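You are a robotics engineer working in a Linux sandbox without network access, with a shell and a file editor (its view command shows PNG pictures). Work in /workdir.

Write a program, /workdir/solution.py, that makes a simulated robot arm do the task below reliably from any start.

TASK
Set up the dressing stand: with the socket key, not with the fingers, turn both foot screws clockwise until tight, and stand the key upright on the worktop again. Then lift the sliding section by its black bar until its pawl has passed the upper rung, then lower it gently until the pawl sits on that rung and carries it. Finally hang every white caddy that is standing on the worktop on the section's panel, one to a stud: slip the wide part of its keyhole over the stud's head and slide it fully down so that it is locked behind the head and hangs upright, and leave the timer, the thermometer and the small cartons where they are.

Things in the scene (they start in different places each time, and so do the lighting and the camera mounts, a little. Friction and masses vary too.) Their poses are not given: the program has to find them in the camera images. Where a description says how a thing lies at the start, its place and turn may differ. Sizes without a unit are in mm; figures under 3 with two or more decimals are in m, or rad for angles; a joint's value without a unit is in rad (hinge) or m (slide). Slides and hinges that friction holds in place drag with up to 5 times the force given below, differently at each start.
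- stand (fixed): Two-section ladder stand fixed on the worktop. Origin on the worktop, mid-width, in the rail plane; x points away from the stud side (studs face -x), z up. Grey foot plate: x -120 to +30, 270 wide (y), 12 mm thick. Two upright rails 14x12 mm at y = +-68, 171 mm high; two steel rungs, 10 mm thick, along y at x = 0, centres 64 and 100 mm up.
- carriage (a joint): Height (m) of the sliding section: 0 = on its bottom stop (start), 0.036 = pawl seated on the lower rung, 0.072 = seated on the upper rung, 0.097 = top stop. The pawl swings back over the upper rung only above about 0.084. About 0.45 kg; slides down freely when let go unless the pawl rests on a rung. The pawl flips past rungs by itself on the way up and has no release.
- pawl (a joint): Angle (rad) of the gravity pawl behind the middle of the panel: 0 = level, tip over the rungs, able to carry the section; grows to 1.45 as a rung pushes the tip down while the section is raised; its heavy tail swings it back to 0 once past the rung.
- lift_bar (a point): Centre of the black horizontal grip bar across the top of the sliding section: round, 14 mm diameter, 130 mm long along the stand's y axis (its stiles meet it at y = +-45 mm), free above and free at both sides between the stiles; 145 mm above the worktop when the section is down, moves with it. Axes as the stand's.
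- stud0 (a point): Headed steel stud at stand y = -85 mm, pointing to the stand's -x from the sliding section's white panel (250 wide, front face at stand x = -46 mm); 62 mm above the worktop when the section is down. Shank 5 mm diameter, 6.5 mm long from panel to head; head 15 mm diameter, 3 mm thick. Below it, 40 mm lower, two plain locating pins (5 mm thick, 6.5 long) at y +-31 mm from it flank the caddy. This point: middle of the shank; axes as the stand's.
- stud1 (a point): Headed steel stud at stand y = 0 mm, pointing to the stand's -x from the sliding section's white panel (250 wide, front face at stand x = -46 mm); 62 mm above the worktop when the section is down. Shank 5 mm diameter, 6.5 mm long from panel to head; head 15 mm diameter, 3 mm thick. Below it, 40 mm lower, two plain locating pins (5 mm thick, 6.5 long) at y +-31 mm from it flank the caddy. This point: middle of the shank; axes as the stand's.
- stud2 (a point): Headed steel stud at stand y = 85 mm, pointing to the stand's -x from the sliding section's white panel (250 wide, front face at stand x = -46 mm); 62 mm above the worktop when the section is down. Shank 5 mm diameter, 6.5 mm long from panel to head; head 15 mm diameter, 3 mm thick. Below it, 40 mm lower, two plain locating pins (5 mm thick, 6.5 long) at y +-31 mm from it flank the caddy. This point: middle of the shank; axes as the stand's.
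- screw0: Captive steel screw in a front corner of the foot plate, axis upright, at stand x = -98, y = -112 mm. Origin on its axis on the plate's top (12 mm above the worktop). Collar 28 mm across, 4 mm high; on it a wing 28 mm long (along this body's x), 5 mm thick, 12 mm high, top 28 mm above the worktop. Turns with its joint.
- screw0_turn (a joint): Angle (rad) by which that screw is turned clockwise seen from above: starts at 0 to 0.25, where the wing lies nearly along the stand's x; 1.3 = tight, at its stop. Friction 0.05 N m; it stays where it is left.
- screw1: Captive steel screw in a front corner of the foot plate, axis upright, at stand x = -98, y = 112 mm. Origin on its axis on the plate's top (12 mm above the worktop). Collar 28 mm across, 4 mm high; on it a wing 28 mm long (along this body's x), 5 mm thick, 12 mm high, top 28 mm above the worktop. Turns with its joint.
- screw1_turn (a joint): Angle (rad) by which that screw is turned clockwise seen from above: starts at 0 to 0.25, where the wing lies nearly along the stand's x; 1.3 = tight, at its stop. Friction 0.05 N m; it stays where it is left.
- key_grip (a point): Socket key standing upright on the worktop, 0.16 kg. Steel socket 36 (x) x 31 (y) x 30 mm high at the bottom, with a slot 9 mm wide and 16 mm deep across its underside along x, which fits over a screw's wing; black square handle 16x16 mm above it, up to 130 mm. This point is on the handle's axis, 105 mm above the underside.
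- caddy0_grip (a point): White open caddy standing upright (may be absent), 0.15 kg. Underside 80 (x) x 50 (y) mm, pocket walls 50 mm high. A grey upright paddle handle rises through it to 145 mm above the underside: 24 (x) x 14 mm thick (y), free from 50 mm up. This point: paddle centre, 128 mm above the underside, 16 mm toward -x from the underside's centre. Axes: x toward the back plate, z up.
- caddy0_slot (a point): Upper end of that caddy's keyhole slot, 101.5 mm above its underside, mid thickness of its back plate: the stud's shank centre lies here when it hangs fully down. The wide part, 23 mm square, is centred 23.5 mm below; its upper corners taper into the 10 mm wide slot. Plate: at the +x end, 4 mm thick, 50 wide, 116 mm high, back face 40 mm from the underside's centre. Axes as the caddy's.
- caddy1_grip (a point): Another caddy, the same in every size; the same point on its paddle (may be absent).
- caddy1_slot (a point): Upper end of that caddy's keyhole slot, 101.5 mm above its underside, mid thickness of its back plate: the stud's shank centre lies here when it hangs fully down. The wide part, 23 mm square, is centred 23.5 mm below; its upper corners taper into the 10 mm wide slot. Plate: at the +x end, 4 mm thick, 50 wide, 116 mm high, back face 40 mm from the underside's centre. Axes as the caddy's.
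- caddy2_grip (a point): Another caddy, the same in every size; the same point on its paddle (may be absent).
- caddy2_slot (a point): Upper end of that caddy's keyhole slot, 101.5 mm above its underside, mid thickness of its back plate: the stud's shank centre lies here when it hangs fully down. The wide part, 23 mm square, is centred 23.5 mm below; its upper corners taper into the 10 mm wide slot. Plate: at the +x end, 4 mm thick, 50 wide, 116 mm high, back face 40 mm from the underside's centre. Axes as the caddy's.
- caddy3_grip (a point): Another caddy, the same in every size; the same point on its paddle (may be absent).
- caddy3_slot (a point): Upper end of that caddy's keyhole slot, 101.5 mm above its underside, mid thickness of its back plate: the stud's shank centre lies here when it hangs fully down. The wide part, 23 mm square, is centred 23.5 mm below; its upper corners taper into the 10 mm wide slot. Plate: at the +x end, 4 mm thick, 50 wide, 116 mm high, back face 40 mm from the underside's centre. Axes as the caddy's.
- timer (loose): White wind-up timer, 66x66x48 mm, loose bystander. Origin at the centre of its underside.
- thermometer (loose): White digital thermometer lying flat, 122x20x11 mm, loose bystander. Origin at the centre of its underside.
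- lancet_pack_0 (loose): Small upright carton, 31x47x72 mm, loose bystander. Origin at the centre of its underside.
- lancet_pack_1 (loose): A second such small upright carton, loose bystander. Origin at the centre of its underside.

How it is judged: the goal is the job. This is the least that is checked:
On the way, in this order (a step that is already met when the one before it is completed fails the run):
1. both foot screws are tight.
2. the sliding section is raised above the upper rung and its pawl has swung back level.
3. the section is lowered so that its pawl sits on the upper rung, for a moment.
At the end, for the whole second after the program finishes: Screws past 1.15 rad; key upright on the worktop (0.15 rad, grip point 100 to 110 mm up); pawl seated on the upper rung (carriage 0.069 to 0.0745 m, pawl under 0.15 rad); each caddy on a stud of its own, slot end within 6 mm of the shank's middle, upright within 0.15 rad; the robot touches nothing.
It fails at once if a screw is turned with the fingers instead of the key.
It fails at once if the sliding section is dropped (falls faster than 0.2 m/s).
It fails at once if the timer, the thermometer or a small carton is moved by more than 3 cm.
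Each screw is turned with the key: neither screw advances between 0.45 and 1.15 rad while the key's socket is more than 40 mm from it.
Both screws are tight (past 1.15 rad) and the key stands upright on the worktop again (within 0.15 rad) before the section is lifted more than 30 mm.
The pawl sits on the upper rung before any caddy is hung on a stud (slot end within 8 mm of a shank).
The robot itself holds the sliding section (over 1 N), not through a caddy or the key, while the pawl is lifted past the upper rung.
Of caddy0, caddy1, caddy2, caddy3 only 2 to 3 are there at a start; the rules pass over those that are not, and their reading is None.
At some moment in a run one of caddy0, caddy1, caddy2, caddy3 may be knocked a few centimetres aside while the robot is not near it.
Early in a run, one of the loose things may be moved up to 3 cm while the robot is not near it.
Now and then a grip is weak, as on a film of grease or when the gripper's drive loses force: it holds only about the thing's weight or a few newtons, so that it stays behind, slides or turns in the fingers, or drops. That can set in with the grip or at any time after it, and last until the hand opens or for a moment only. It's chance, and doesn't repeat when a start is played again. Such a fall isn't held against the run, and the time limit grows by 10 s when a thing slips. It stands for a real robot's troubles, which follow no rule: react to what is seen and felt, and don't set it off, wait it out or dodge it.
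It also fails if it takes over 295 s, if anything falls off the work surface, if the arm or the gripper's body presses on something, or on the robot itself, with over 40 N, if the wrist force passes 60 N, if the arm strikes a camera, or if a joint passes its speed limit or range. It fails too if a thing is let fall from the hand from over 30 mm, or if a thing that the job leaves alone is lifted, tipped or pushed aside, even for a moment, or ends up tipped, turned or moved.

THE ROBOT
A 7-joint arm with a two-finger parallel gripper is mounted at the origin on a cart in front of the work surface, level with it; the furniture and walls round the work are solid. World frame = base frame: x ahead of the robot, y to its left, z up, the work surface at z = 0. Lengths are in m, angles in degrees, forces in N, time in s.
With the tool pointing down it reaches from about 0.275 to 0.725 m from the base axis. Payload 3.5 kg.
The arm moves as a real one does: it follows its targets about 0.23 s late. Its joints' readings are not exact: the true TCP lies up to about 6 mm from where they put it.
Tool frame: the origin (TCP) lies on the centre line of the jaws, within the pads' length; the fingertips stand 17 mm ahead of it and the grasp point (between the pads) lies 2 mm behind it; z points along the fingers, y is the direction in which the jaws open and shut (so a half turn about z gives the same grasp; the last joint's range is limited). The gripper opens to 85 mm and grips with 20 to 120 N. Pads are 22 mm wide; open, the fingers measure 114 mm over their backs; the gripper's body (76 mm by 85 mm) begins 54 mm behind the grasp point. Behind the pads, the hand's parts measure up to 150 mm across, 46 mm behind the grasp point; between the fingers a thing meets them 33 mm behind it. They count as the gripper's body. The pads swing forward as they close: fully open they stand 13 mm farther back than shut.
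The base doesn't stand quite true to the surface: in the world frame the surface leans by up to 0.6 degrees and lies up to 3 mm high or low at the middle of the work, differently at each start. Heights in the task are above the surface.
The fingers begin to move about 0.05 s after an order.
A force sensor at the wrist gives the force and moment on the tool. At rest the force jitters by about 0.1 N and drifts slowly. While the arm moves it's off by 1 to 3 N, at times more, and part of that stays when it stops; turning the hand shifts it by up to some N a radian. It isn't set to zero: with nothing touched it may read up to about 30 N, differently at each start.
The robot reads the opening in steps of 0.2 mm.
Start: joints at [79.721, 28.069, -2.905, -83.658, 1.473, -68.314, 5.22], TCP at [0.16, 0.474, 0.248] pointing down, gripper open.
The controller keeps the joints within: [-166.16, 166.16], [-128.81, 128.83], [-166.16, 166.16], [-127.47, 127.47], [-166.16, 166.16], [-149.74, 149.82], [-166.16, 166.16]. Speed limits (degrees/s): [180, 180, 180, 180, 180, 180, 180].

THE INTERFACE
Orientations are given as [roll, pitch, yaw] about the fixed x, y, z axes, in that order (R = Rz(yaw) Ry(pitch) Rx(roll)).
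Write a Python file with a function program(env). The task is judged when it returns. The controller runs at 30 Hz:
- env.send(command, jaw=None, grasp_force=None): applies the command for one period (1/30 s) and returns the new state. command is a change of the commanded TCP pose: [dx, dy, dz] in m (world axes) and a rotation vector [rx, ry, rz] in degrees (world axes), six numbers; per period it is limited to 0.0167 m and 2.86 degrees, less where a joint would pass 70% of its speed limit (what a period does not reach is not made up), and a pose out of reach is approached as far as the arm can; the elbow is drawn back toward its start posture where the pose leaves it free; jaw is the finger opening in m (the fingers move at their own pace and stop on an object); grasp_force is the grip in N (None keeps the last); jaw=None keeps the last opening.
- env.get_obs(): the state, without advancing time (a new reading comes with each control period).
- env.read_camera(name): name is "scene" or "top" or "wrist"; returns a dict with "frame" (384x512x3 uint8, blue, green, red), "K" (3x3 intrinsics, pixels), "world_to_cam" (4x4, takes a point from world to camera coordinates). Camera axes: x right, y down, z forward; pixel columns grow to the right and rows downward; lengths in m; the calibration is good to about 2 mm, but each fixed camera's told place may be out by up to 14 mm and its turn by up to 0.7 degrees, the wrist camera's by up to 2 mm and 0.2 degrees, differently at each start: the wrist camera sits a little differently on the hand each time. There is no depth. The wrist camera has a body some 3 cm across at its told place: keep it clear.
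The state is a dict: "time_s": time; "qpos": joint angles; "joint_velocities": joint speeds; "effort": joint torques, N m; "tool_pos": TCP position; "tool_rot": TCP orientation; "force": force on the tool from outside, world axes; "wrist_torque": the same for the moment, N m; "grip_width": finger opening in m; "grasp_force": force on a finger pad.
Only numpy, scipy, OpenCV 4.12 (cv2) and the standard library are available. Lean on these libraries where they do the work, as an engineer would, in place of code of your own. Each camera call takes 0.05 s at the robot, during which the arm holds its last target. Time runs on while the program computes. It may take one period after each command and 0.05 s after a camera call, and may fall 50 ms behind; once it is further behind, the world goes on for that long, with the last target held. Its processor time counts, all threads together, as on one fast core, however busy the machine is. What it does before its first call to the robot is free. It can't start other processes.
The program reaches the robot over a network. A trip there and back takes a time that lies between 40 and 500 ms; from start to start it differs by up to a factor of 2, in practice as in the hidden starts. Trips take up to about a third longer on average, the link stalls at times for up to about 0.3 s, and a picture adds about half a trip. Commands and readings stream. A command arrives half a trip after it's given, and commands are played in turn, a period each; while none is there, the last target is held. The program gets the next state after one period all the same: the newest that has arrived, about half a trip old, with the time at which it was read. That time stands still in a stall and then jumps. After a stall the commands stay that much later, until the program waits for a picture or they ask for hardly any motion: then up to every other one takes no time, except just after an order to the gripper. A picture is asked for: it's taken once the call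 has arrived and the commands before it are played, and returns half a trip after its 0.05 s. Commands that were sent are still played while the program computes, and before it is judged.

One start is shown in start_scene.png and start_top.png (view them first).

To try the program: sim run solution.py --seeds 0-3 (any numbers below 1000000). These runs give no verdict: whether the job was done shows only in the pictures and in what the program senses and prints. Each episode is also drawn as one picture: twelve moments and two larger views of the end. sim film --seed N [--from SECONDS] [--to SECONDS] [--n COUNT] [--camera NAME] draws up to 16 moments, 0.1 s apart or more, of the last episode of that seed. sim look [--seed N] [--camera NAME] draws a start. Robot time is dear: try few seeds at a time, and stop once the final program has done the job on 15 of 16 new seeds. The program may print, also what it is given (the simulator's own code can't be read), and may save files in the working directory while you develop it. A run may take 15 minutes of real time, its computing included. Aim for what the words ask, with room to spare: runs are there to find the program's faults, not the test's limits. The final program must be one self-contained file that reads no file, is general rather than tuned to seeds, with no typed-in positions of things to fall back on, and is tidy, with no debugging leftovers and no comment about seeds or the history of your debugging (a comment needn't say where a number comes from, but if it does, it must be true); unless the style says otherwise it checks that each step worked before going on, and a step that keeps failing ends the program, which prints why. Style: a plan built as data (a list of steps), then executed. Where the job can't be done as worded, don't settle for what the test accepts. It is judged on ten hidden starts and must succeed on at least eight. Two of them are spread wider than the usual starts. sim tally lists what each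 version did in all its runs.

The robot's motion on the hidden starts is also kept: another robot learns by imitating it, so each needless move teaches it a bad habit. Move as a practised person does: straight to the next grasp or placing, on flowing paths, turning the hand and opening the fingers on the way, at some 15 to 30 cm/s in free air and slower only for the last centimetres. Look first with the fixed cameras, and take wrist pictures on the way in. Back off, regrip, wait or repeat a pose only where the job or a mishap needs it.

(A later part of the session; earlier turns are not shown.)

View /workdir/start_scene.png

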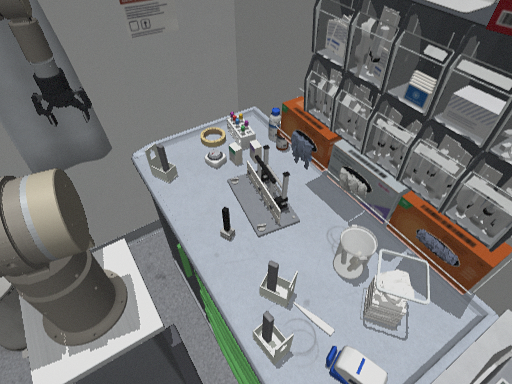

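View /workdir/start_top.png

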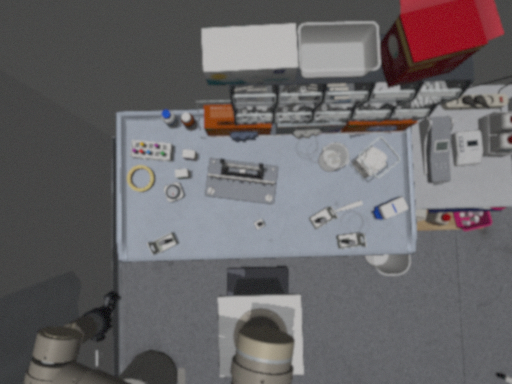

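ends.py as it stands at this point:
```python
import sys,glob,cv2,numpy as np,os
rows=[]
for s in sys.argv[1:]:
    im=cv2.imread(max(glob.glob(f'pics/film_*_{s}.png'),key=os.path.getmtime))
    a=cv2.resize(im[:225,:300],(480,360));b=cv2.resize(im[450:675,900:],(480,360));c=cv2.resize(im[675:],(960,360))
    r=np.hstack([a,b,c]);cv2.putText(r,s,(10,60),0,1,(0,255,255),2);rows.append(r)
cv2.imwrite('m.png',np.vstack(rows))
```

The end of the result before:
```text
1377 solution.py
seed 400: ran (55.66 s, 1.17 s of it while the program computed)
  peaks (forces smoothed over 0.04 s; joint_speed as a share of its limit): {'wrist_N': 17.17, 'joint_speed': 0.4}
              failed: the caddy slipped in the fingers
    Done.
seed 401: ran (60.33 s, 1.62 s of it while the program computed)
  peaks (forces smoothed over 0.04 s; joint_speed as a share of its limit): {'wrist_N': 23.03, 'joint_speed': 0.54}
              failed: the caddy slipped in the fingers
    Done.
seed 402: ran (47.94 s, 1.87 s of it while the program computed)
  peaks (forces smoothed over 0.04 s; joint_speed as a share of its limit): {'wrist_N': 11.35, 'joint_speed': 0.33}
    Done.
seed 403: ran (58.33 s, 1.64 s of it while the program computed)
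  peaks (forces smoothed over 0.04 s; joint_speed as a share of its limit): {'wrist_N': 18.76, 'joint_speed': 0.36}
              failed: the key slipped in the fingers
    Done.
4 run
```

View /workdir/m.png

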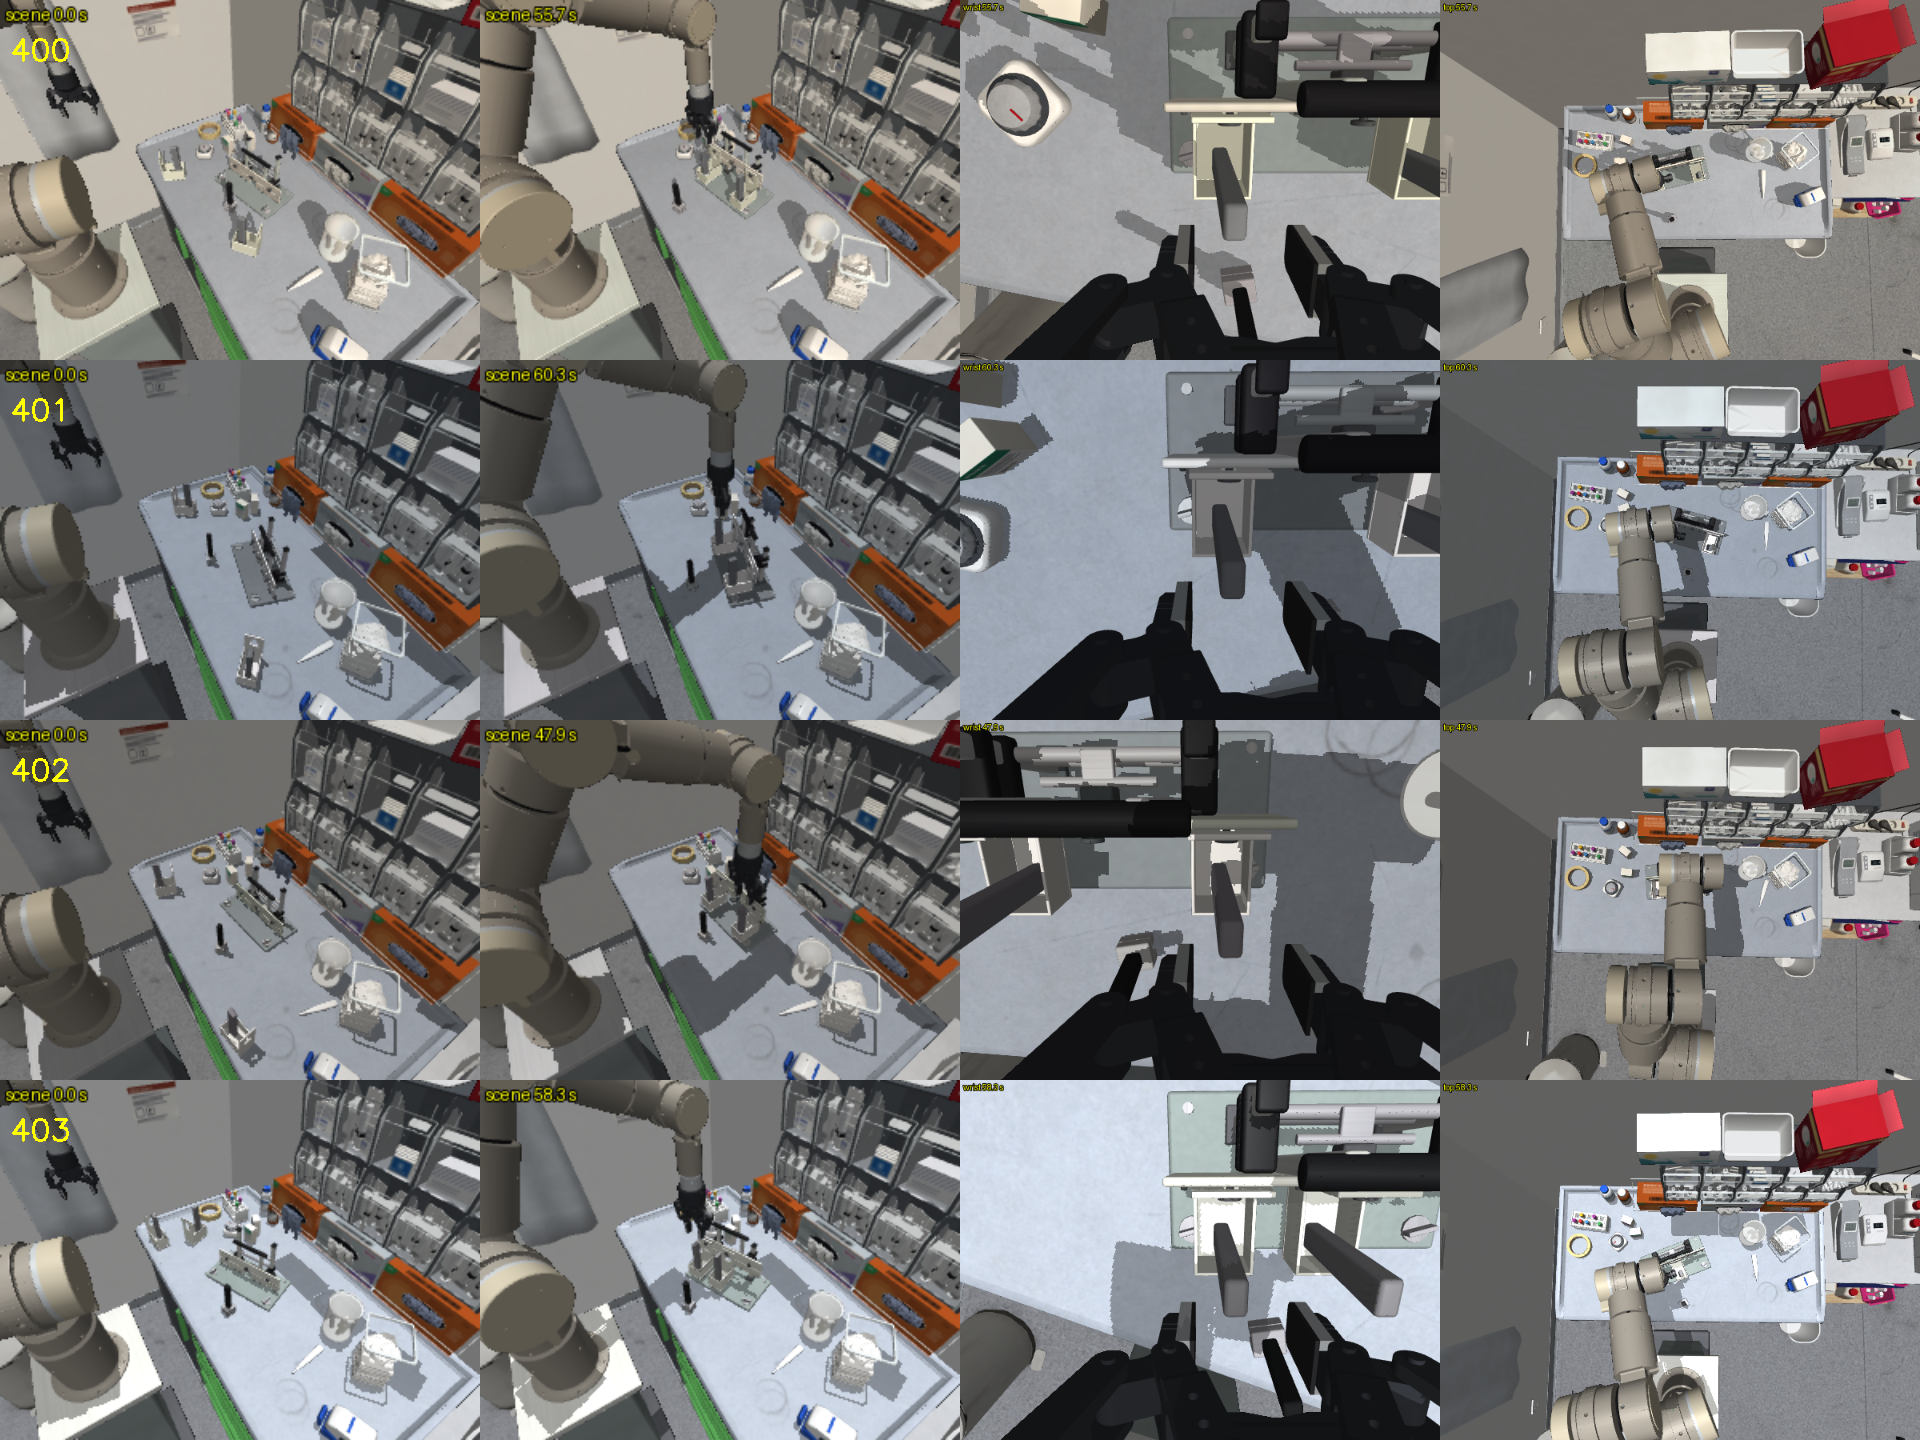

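```bash
cd /workdir && grep -B2 -A1 failed k1.txt; python3 - <<'P'
import re,subprocess,glob,cv2,os,numpy as np
t=open('k1.txt').read(); rows=[]
for blk in re.split(r'(?m)^(?=seed \d+: )',t):
    m=re.search(r'failed.*\n +([\d.]+) s',blk)
    if not m: continue
    s=re.match(r'seed (\d+)',blk)[1]; e=float(m[1])
    o=subprocess.run(f'sim film --seed {s} --from {e-5.0:.1f} --to {e-0.3:.1f} --n 8 --camera wrist',shell=True,capture_output=True,text=True).stdout
    rows.append(cv2.imread(o.split('picture: ')[1].strip()))
im=cv2.imread(max(glob.glob('pics/film_*_403.png'),key=os.path.getmtime))[675+100:675+250,250:600]
rows.append(cv2.resize(im,(1200,514),interpolation=cv2.INTER_CUBIC))
cv2.imwrite('m.png',np.vstack(rows))
P
```

View /workdir/m.png

```text
      21.6 s  seat the section on the upper rung
      28.1 s  take a caddy
              failed: the caddy slipped in the fingers
      35.4 s  take a caddy
--
      22.4 s  seat the section on the upper rung
      29.1 s  take a caddy
              failed: the caddy slipped in the fingers
      37.3 s  take a caddy
--
  printed:
       1.3 s  take the key
              failed: the key slipped in the fingers
       9.2 s  take the key
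```

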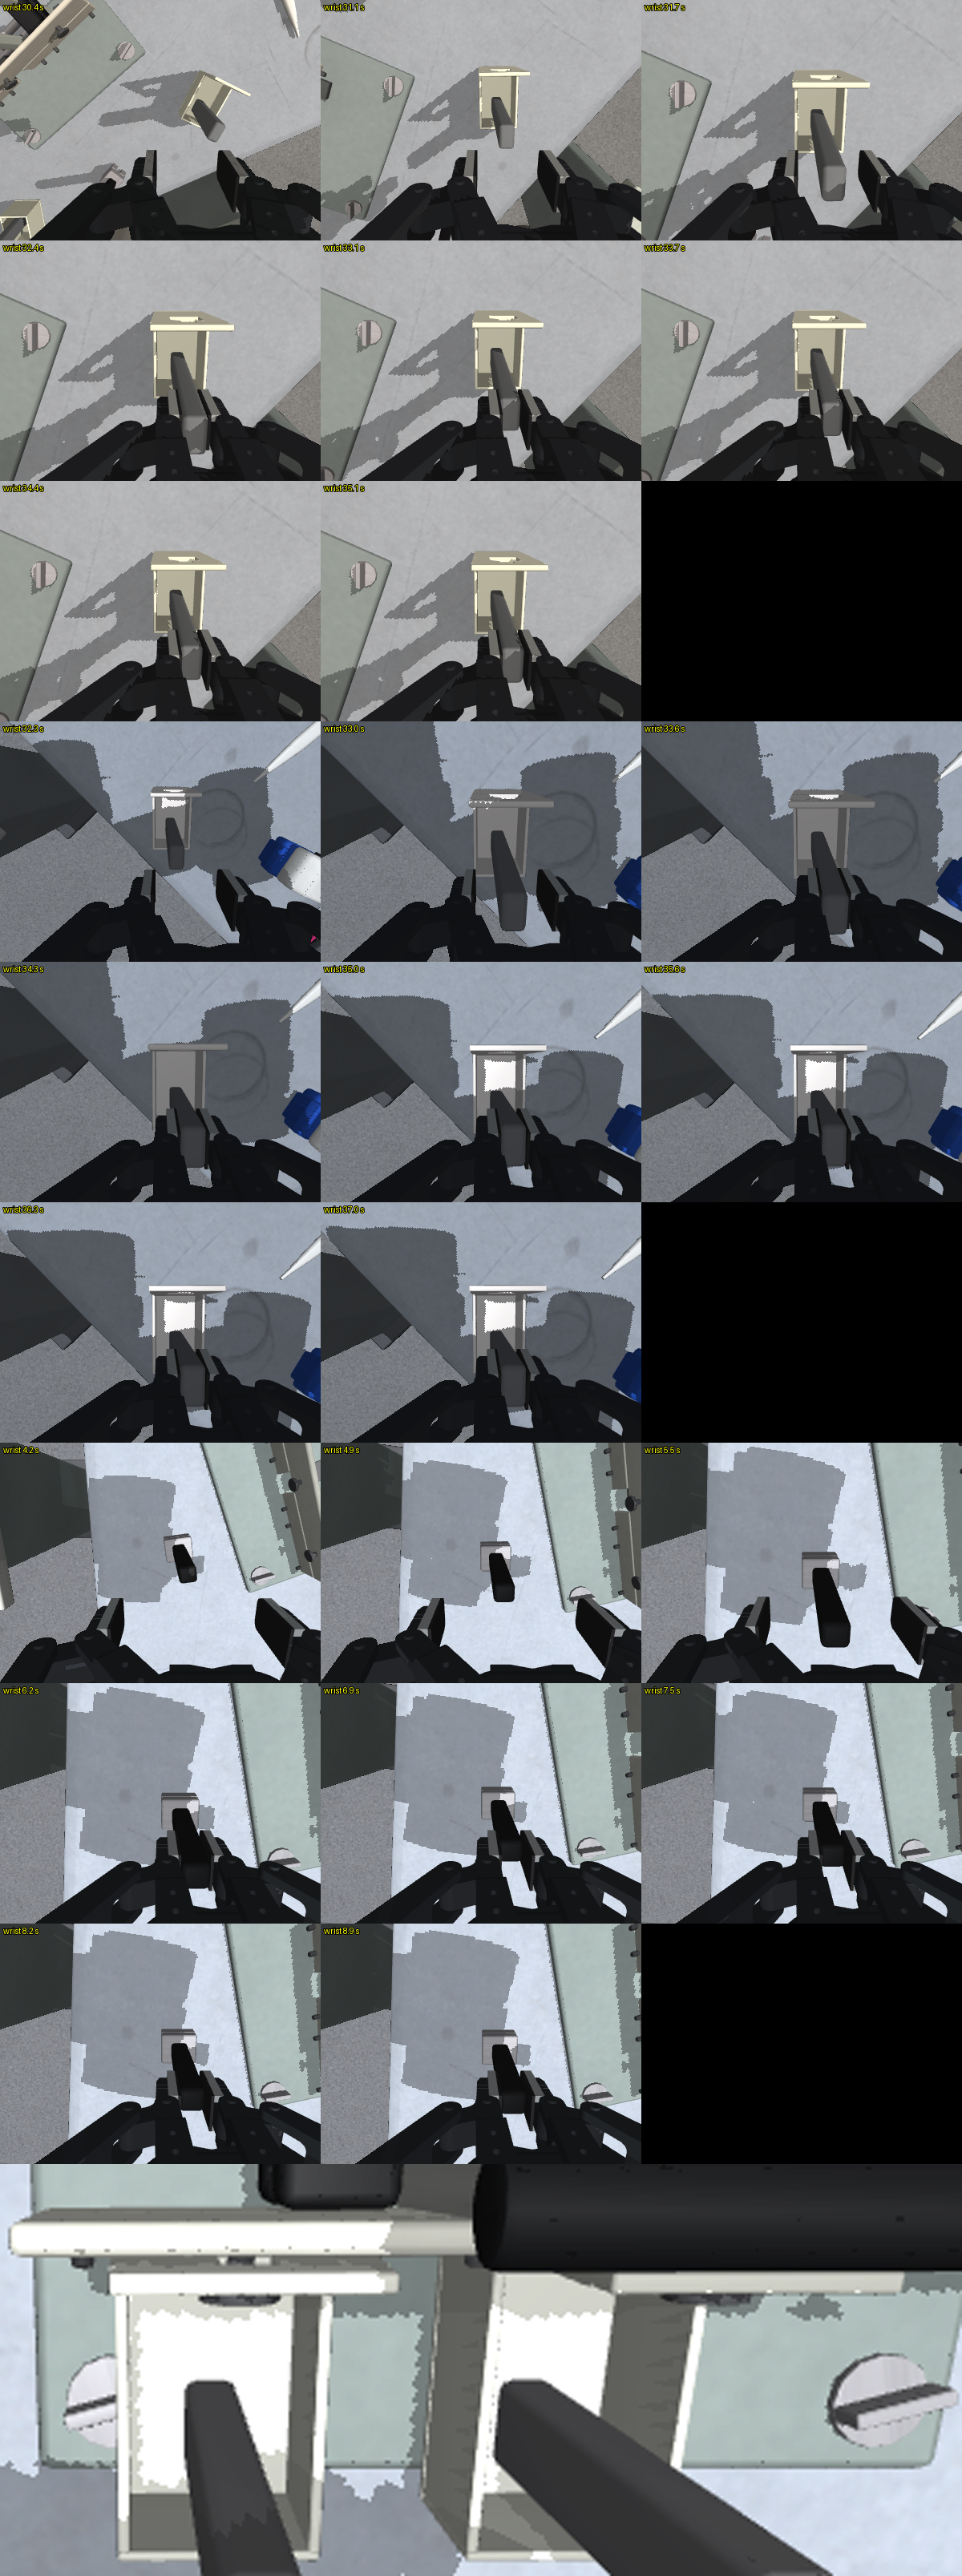

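```bash
cd /workdir && sim run solution.py --seeds 404-407 > k2.txt; grep -vE "^ +[0-9.]+ s  |printed|drawn" k2.txt; python3 ends.py 404 405 406 407
```

View /workdir/m.png

```text
seed 404: ran (53.58 s, 1.49 s of it while the program computed)
  peaks (forces smoothed over 0.04 s; joint_speed as a share of its limit): {'wrist_N': 16.82, 'joint_speed': 0.52}
    Done.
seed 405: ran (59.27 s, 1.0 s of it while the program computed)
  peaks (forces smoothed over 0.04 s; joint_speed as a share of its limit): {'wrist_N': 15.71, 'joint_speed': 0.57}
    Done.
seed 406: ran (65.53 s, 0.95 s of it while the program computed)
  peaks (forces smoothed over 0.04 s; joint_speed as a share of its limit): {'wrist_N': 16.11, 'joint_speed': 0.56}
              failed: the caddy slipped in the fingers
    Done.
seed 407: ran (57.25 s, 1.14 s of it while the program computed)
  peaks (forces smoothed over 0.04 s; joint_speed as a share of its limit): {'wrist_N': 14.5, 'joint_speed': 0.55}
    Done.
4 run
```

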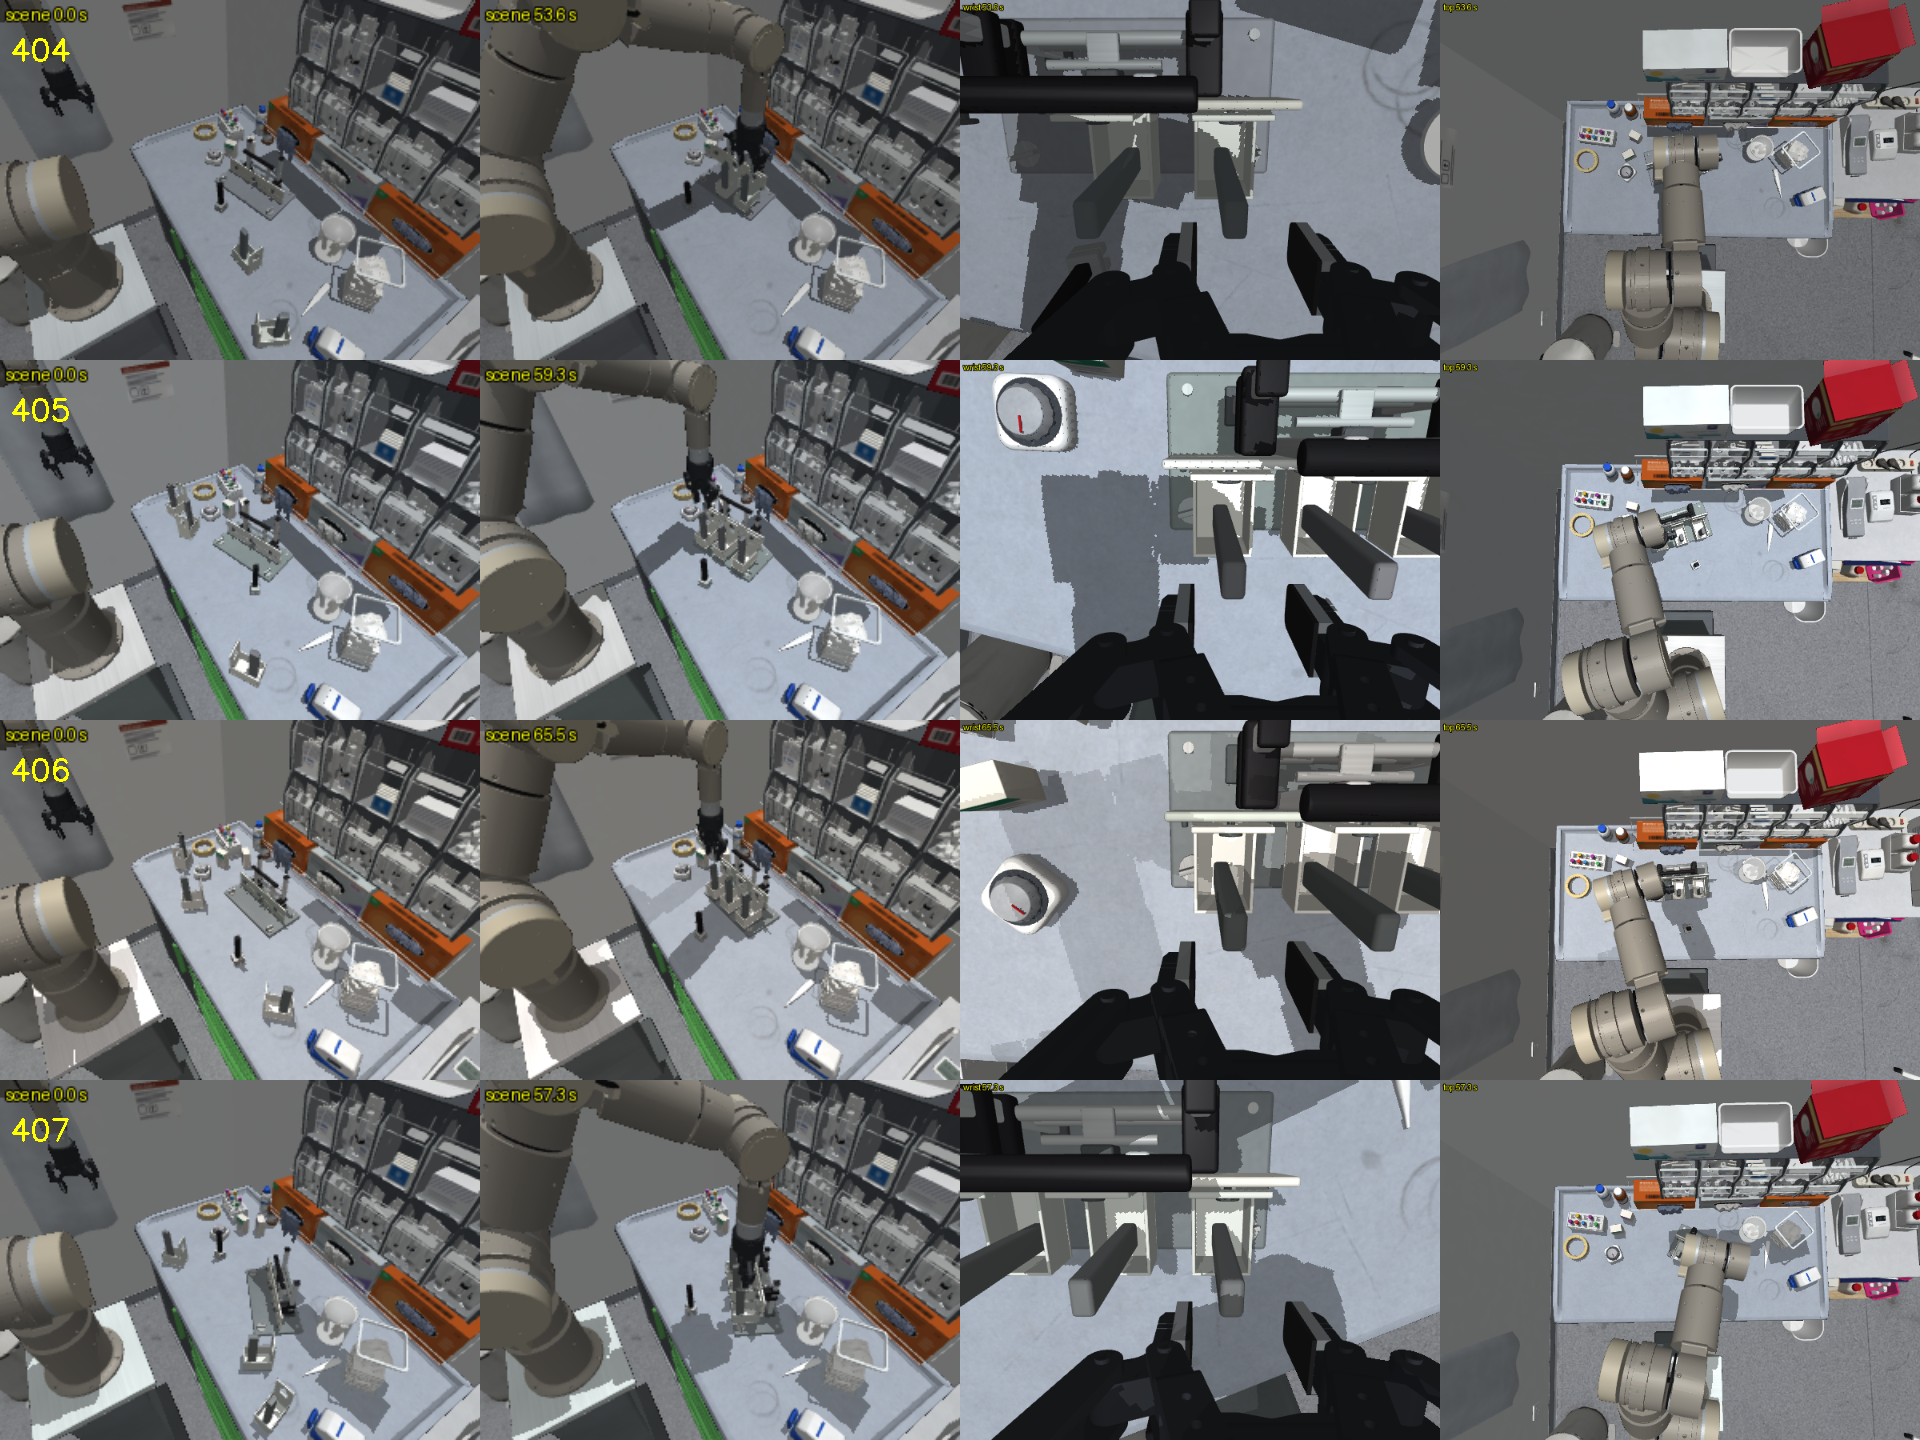

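```bash
cd /workdir && sim run solution.py --seeds 408-411 > k3.txt; grep -vE "^ +[0-9.]+ s  |printed|drawn" k3.txt; python3 ends.py 408 409 410 411
```

View /workdir/m.png

```text
seed 408: ran (53.0 s, 1.45 s of it while the program computed)
  peaks (forces smoothed over 0.04 s; joint_speed as a share of its limit): {'wrist_N': 18.33, 'joint_speed': 0.37}
    Done.
seed 409: ran (54.46 s, 1.33 s of it while the program computed)
  peaks (forces smoothed over 0.04 s; joint_speed as a share of its limit): {'wrist_N': 14.75, 'joint_speed': 0.54}
              failed: the caddy slipped in the fingers
    Done.
seed 410: ran (48.18 s, 1.38 s of it while the program computed)
  peaks (forces smoothed over 0.04 s; joint_speed as a share of its limit): {'wrist_N': 12.29, 'joint_speed': 0.52}
    Done.
seed 411: ran (60.86 s, 0.83 s of it while the program computed)
  peaks (forces smoothed over 0.04 s; joint_speed as a share of its limit): {'wrist_N': 19.52, 'joint_speed': 0.59}
    Done.
4 run
```

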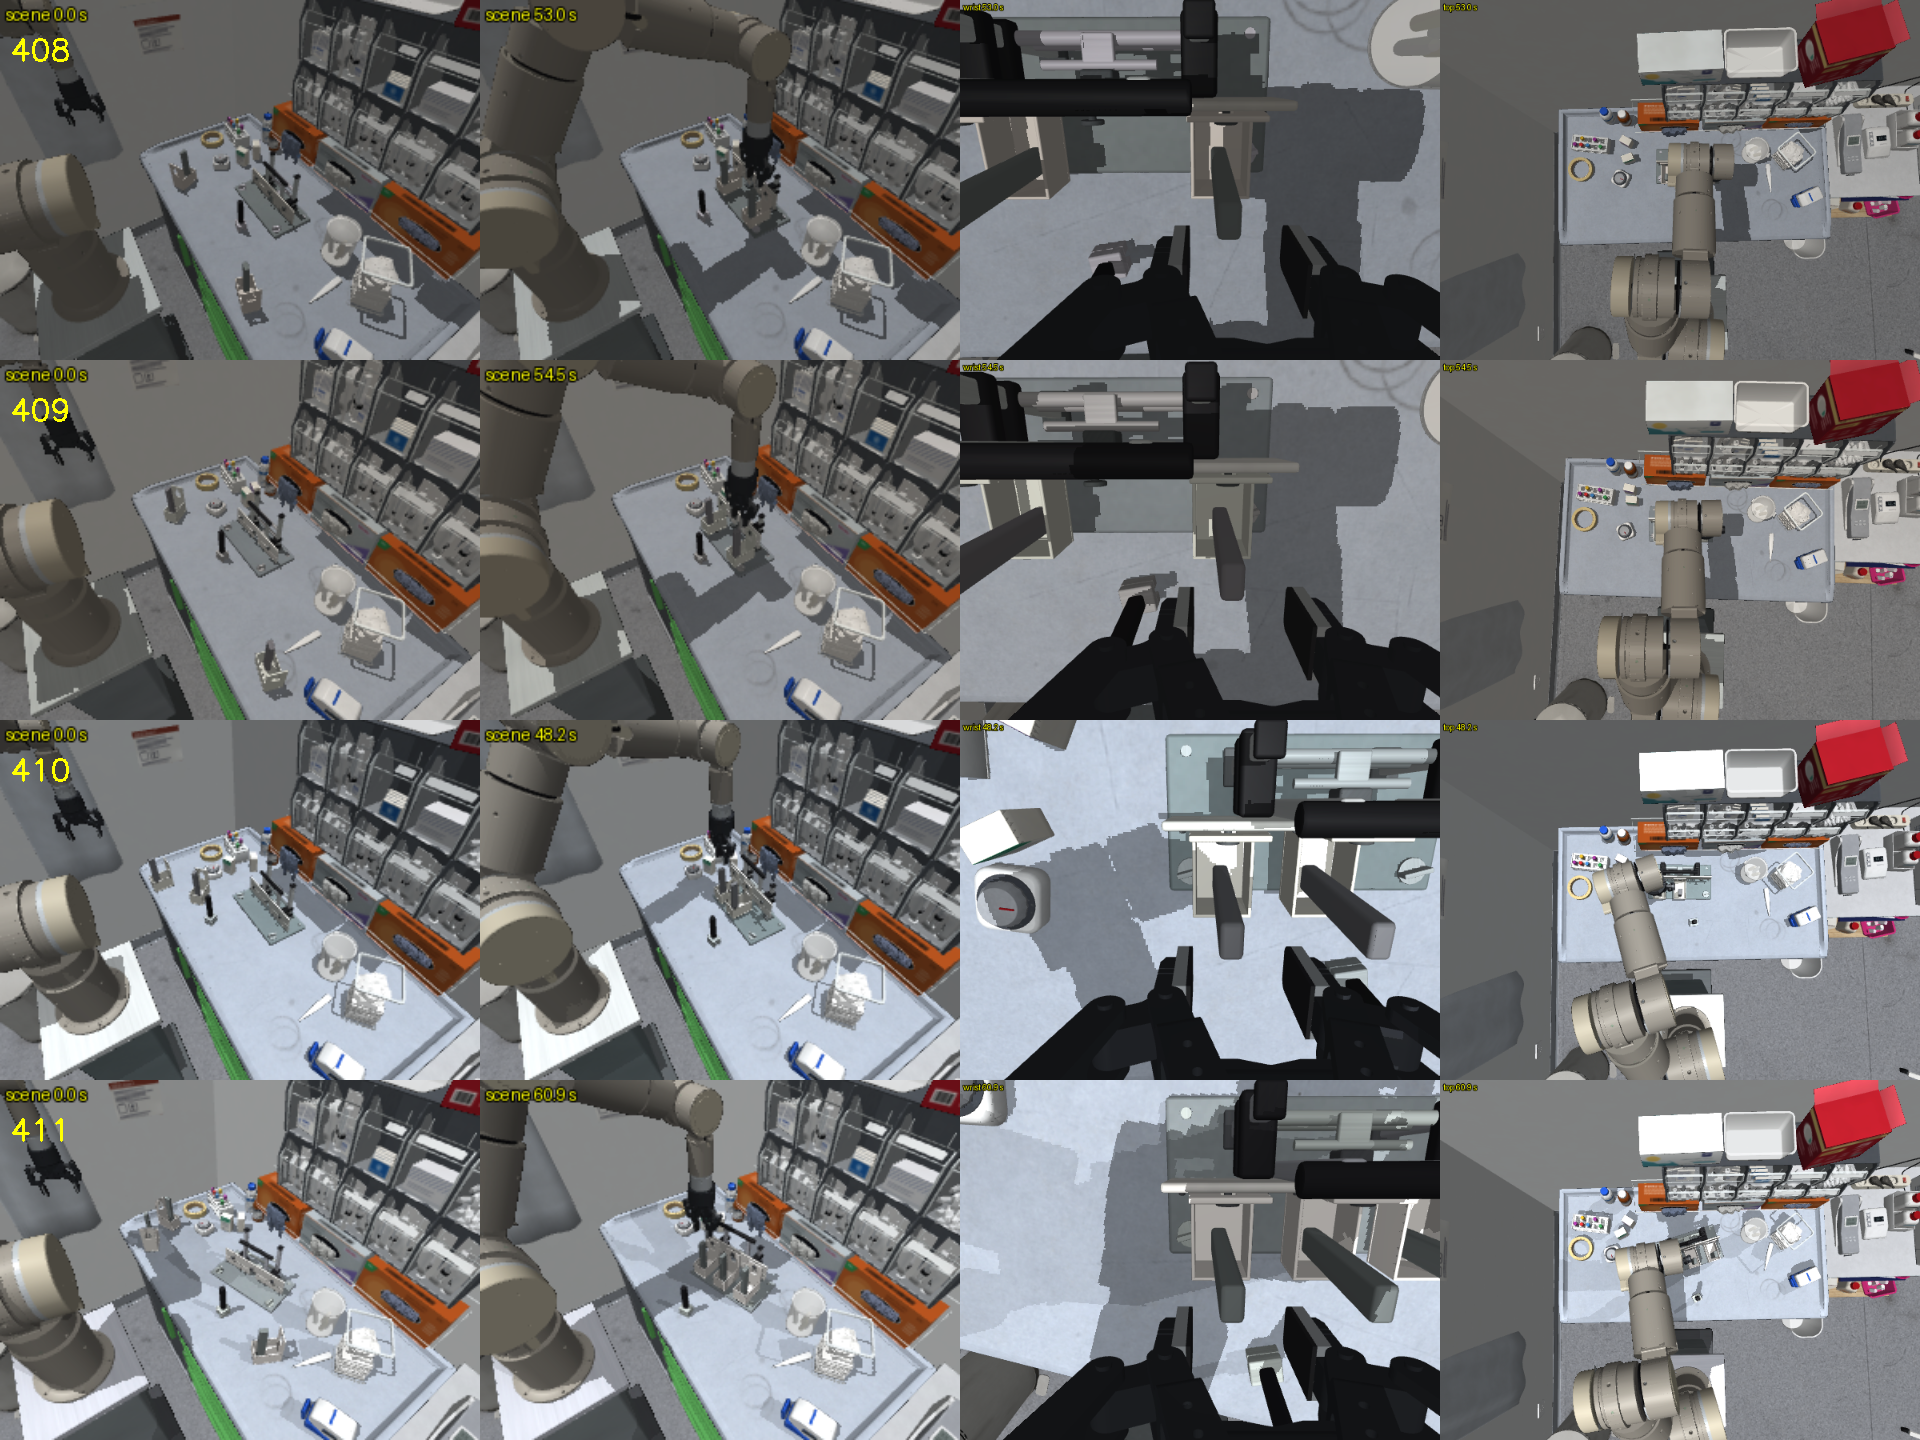

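```bash
cd /workdir && sim run solution.py --seeds 412-415 > k4.txt; grep -vE "^ +[0-9.]+ s  |printed|drawn" k4.txt; python3 ends.py 412 413 414 415; sim tally | tail -7; grep -niE "note\(|trace|DBG|seed|pickle|\.last" solution.py; pyflakes solution.py
```

View /workdir/m.png

```text
seed 412: ran (51.97 s, 1.25 s of it while the program computed)
  peaks (forces smoothed over 0.04 s; joint_speed as a share of its limit): {'wrist_N': 18.33, 'joint_speed': 0.52}
    Done.
seed 413: ran (51.24 s, 1.57 s of it while the program computed)
  peaks (forces smoothed over 0.04 s; joint_speed as a share of its limit): {'wrist_N': 20.33, 'joint_speed': 0.43}
    Done.
seed 414: ran (48.92 s, 1.19 s of it while the program computed)
  peaks (forces smoothed over 0.04 s; joint_speed as a share of its limit): {'wrist_N': 18.41, 'joint_speed': 0.54}
    Done.
seed 415: ran (50.16 s, 1.26 s of it while the program computed)
  peaks (forces smoothed over 0.04 s; joint_speed as a share of its limit): {'wrist_N': 19.83, 'joint_speed': 0.54}
    Done.
4 run
version 14, devsol.py: 1 runs, on seeds 106; peak wrist force 19 N, highest fall 0 mm, largest shift of a thing to be left alone 0 mm
version 15, solution.py: 16 runs, on seeds 200-215; peak wrist force 24 N, highest fall 0 mm, largest shift of a thing to be left alone 0 mm
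version 16, solution.py: 9 runs, on seeds 215,300-307; peak wrist force 25 N, highest fall 0 mm, largest shift of a thing to be left alone 0 mm
version 17, devsol.py: 1 runs, on seeds 307; peak wrist force 24 N, highest fall 0 mm, largest shift of a thing to be left alone 0 mm
version 18, devsol.py: 1 runs, on seeds 307; peak wrist force 60 N, highest fall 0 mm, largest shift of a thing to be left alone 0 mm
version 19, devsol.py: 1 runs, on seeds 307; peak wrist force 33 N, highest fall 8 mm, largest shift of a thing to be left alone 0 mm
version 20, solution.py as it stands: 16 runs, on seeds 400-415; peak wrist force 23 N, highest fall 0 mm, largest shift of a thing to be left alone 0 mm
```

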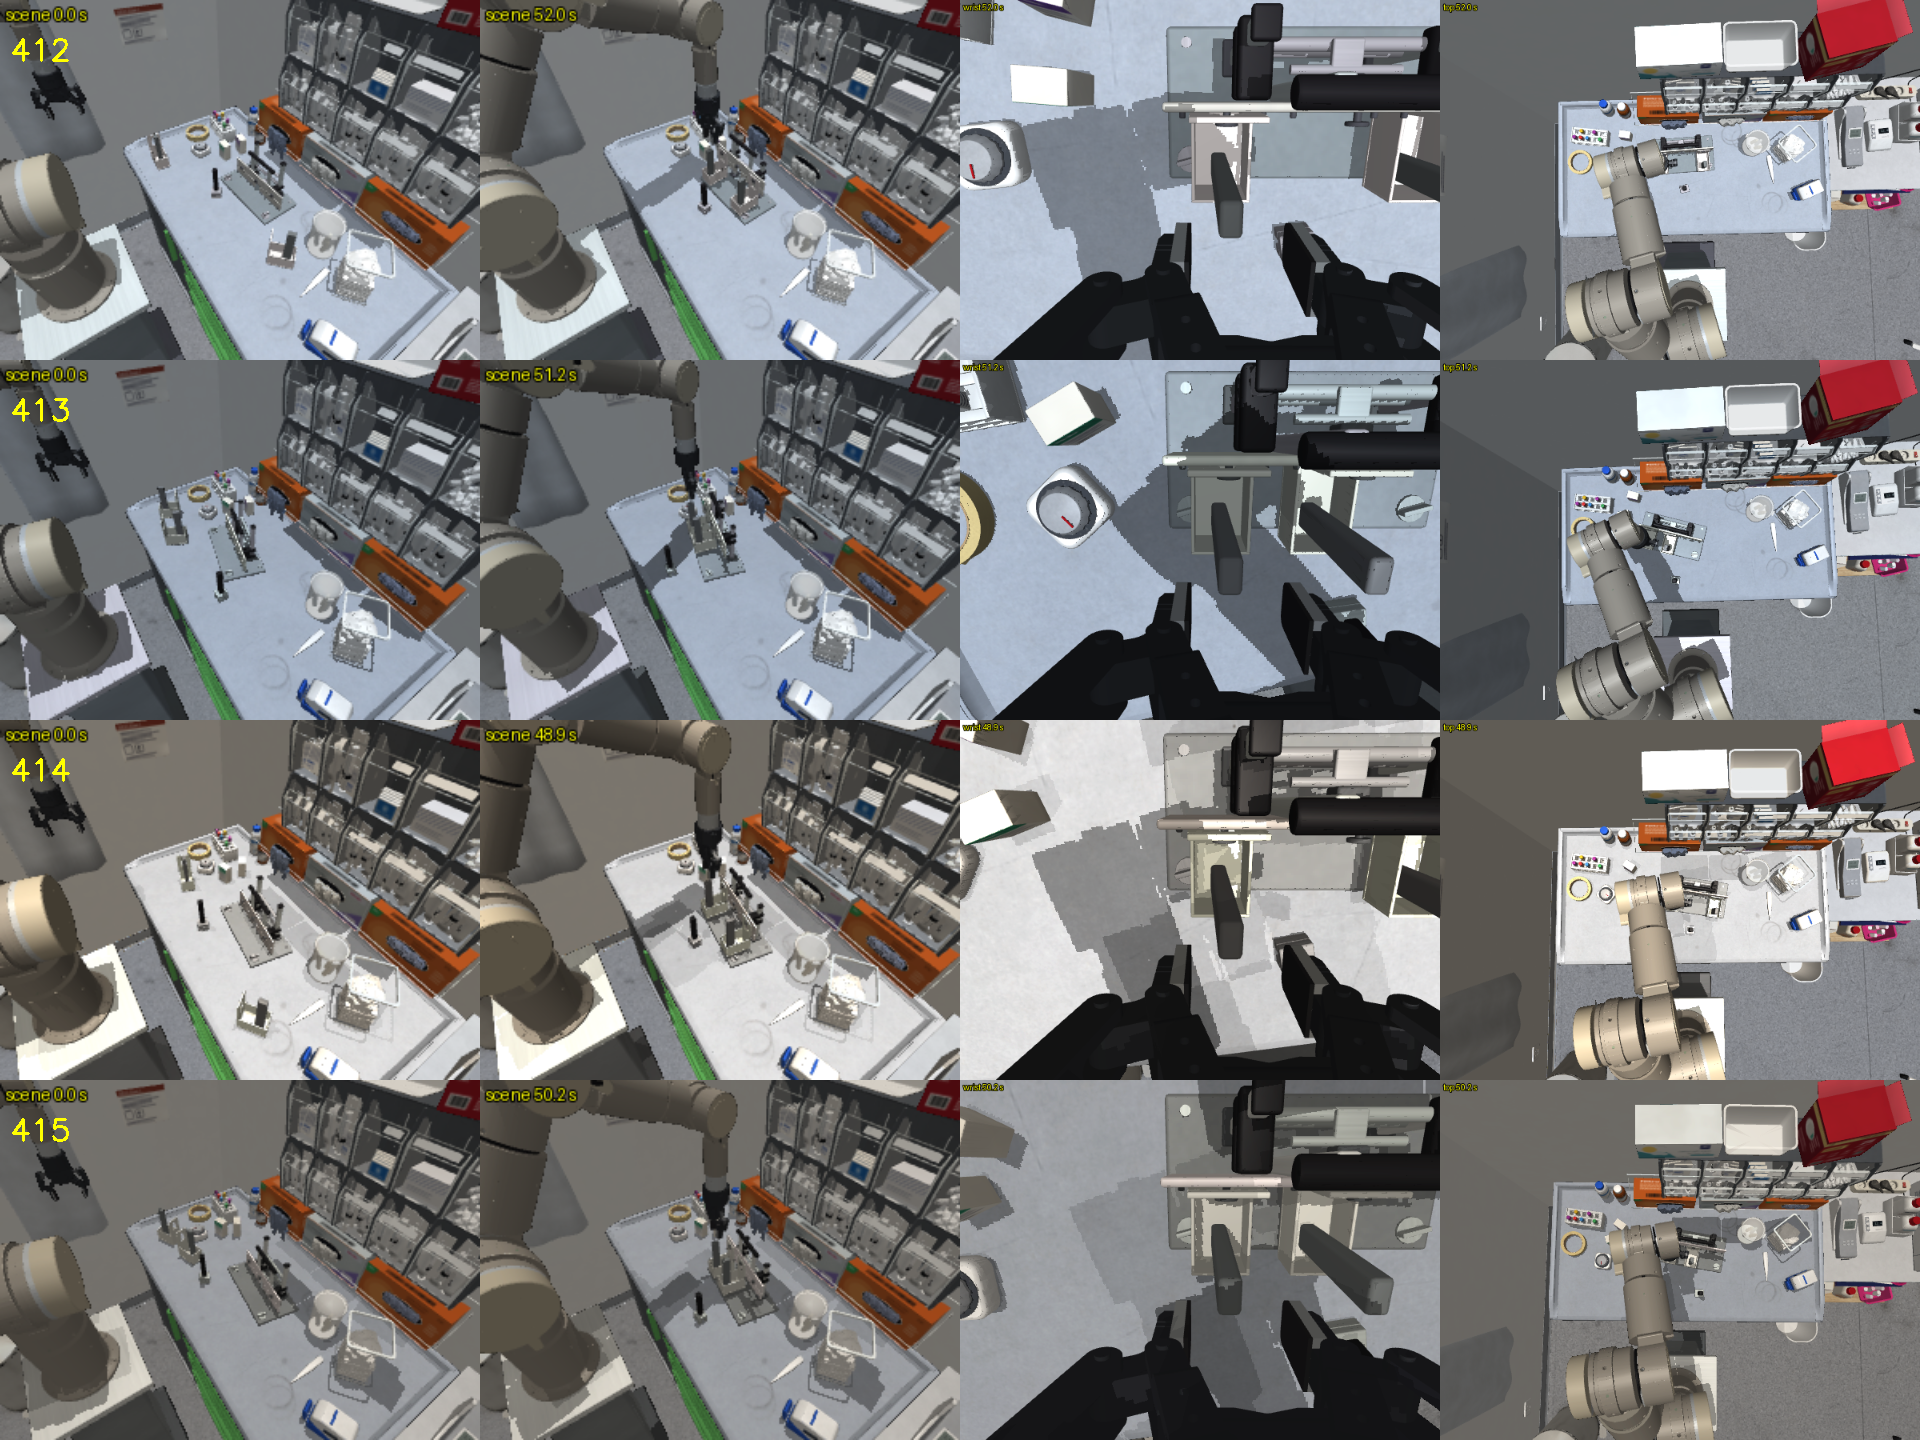

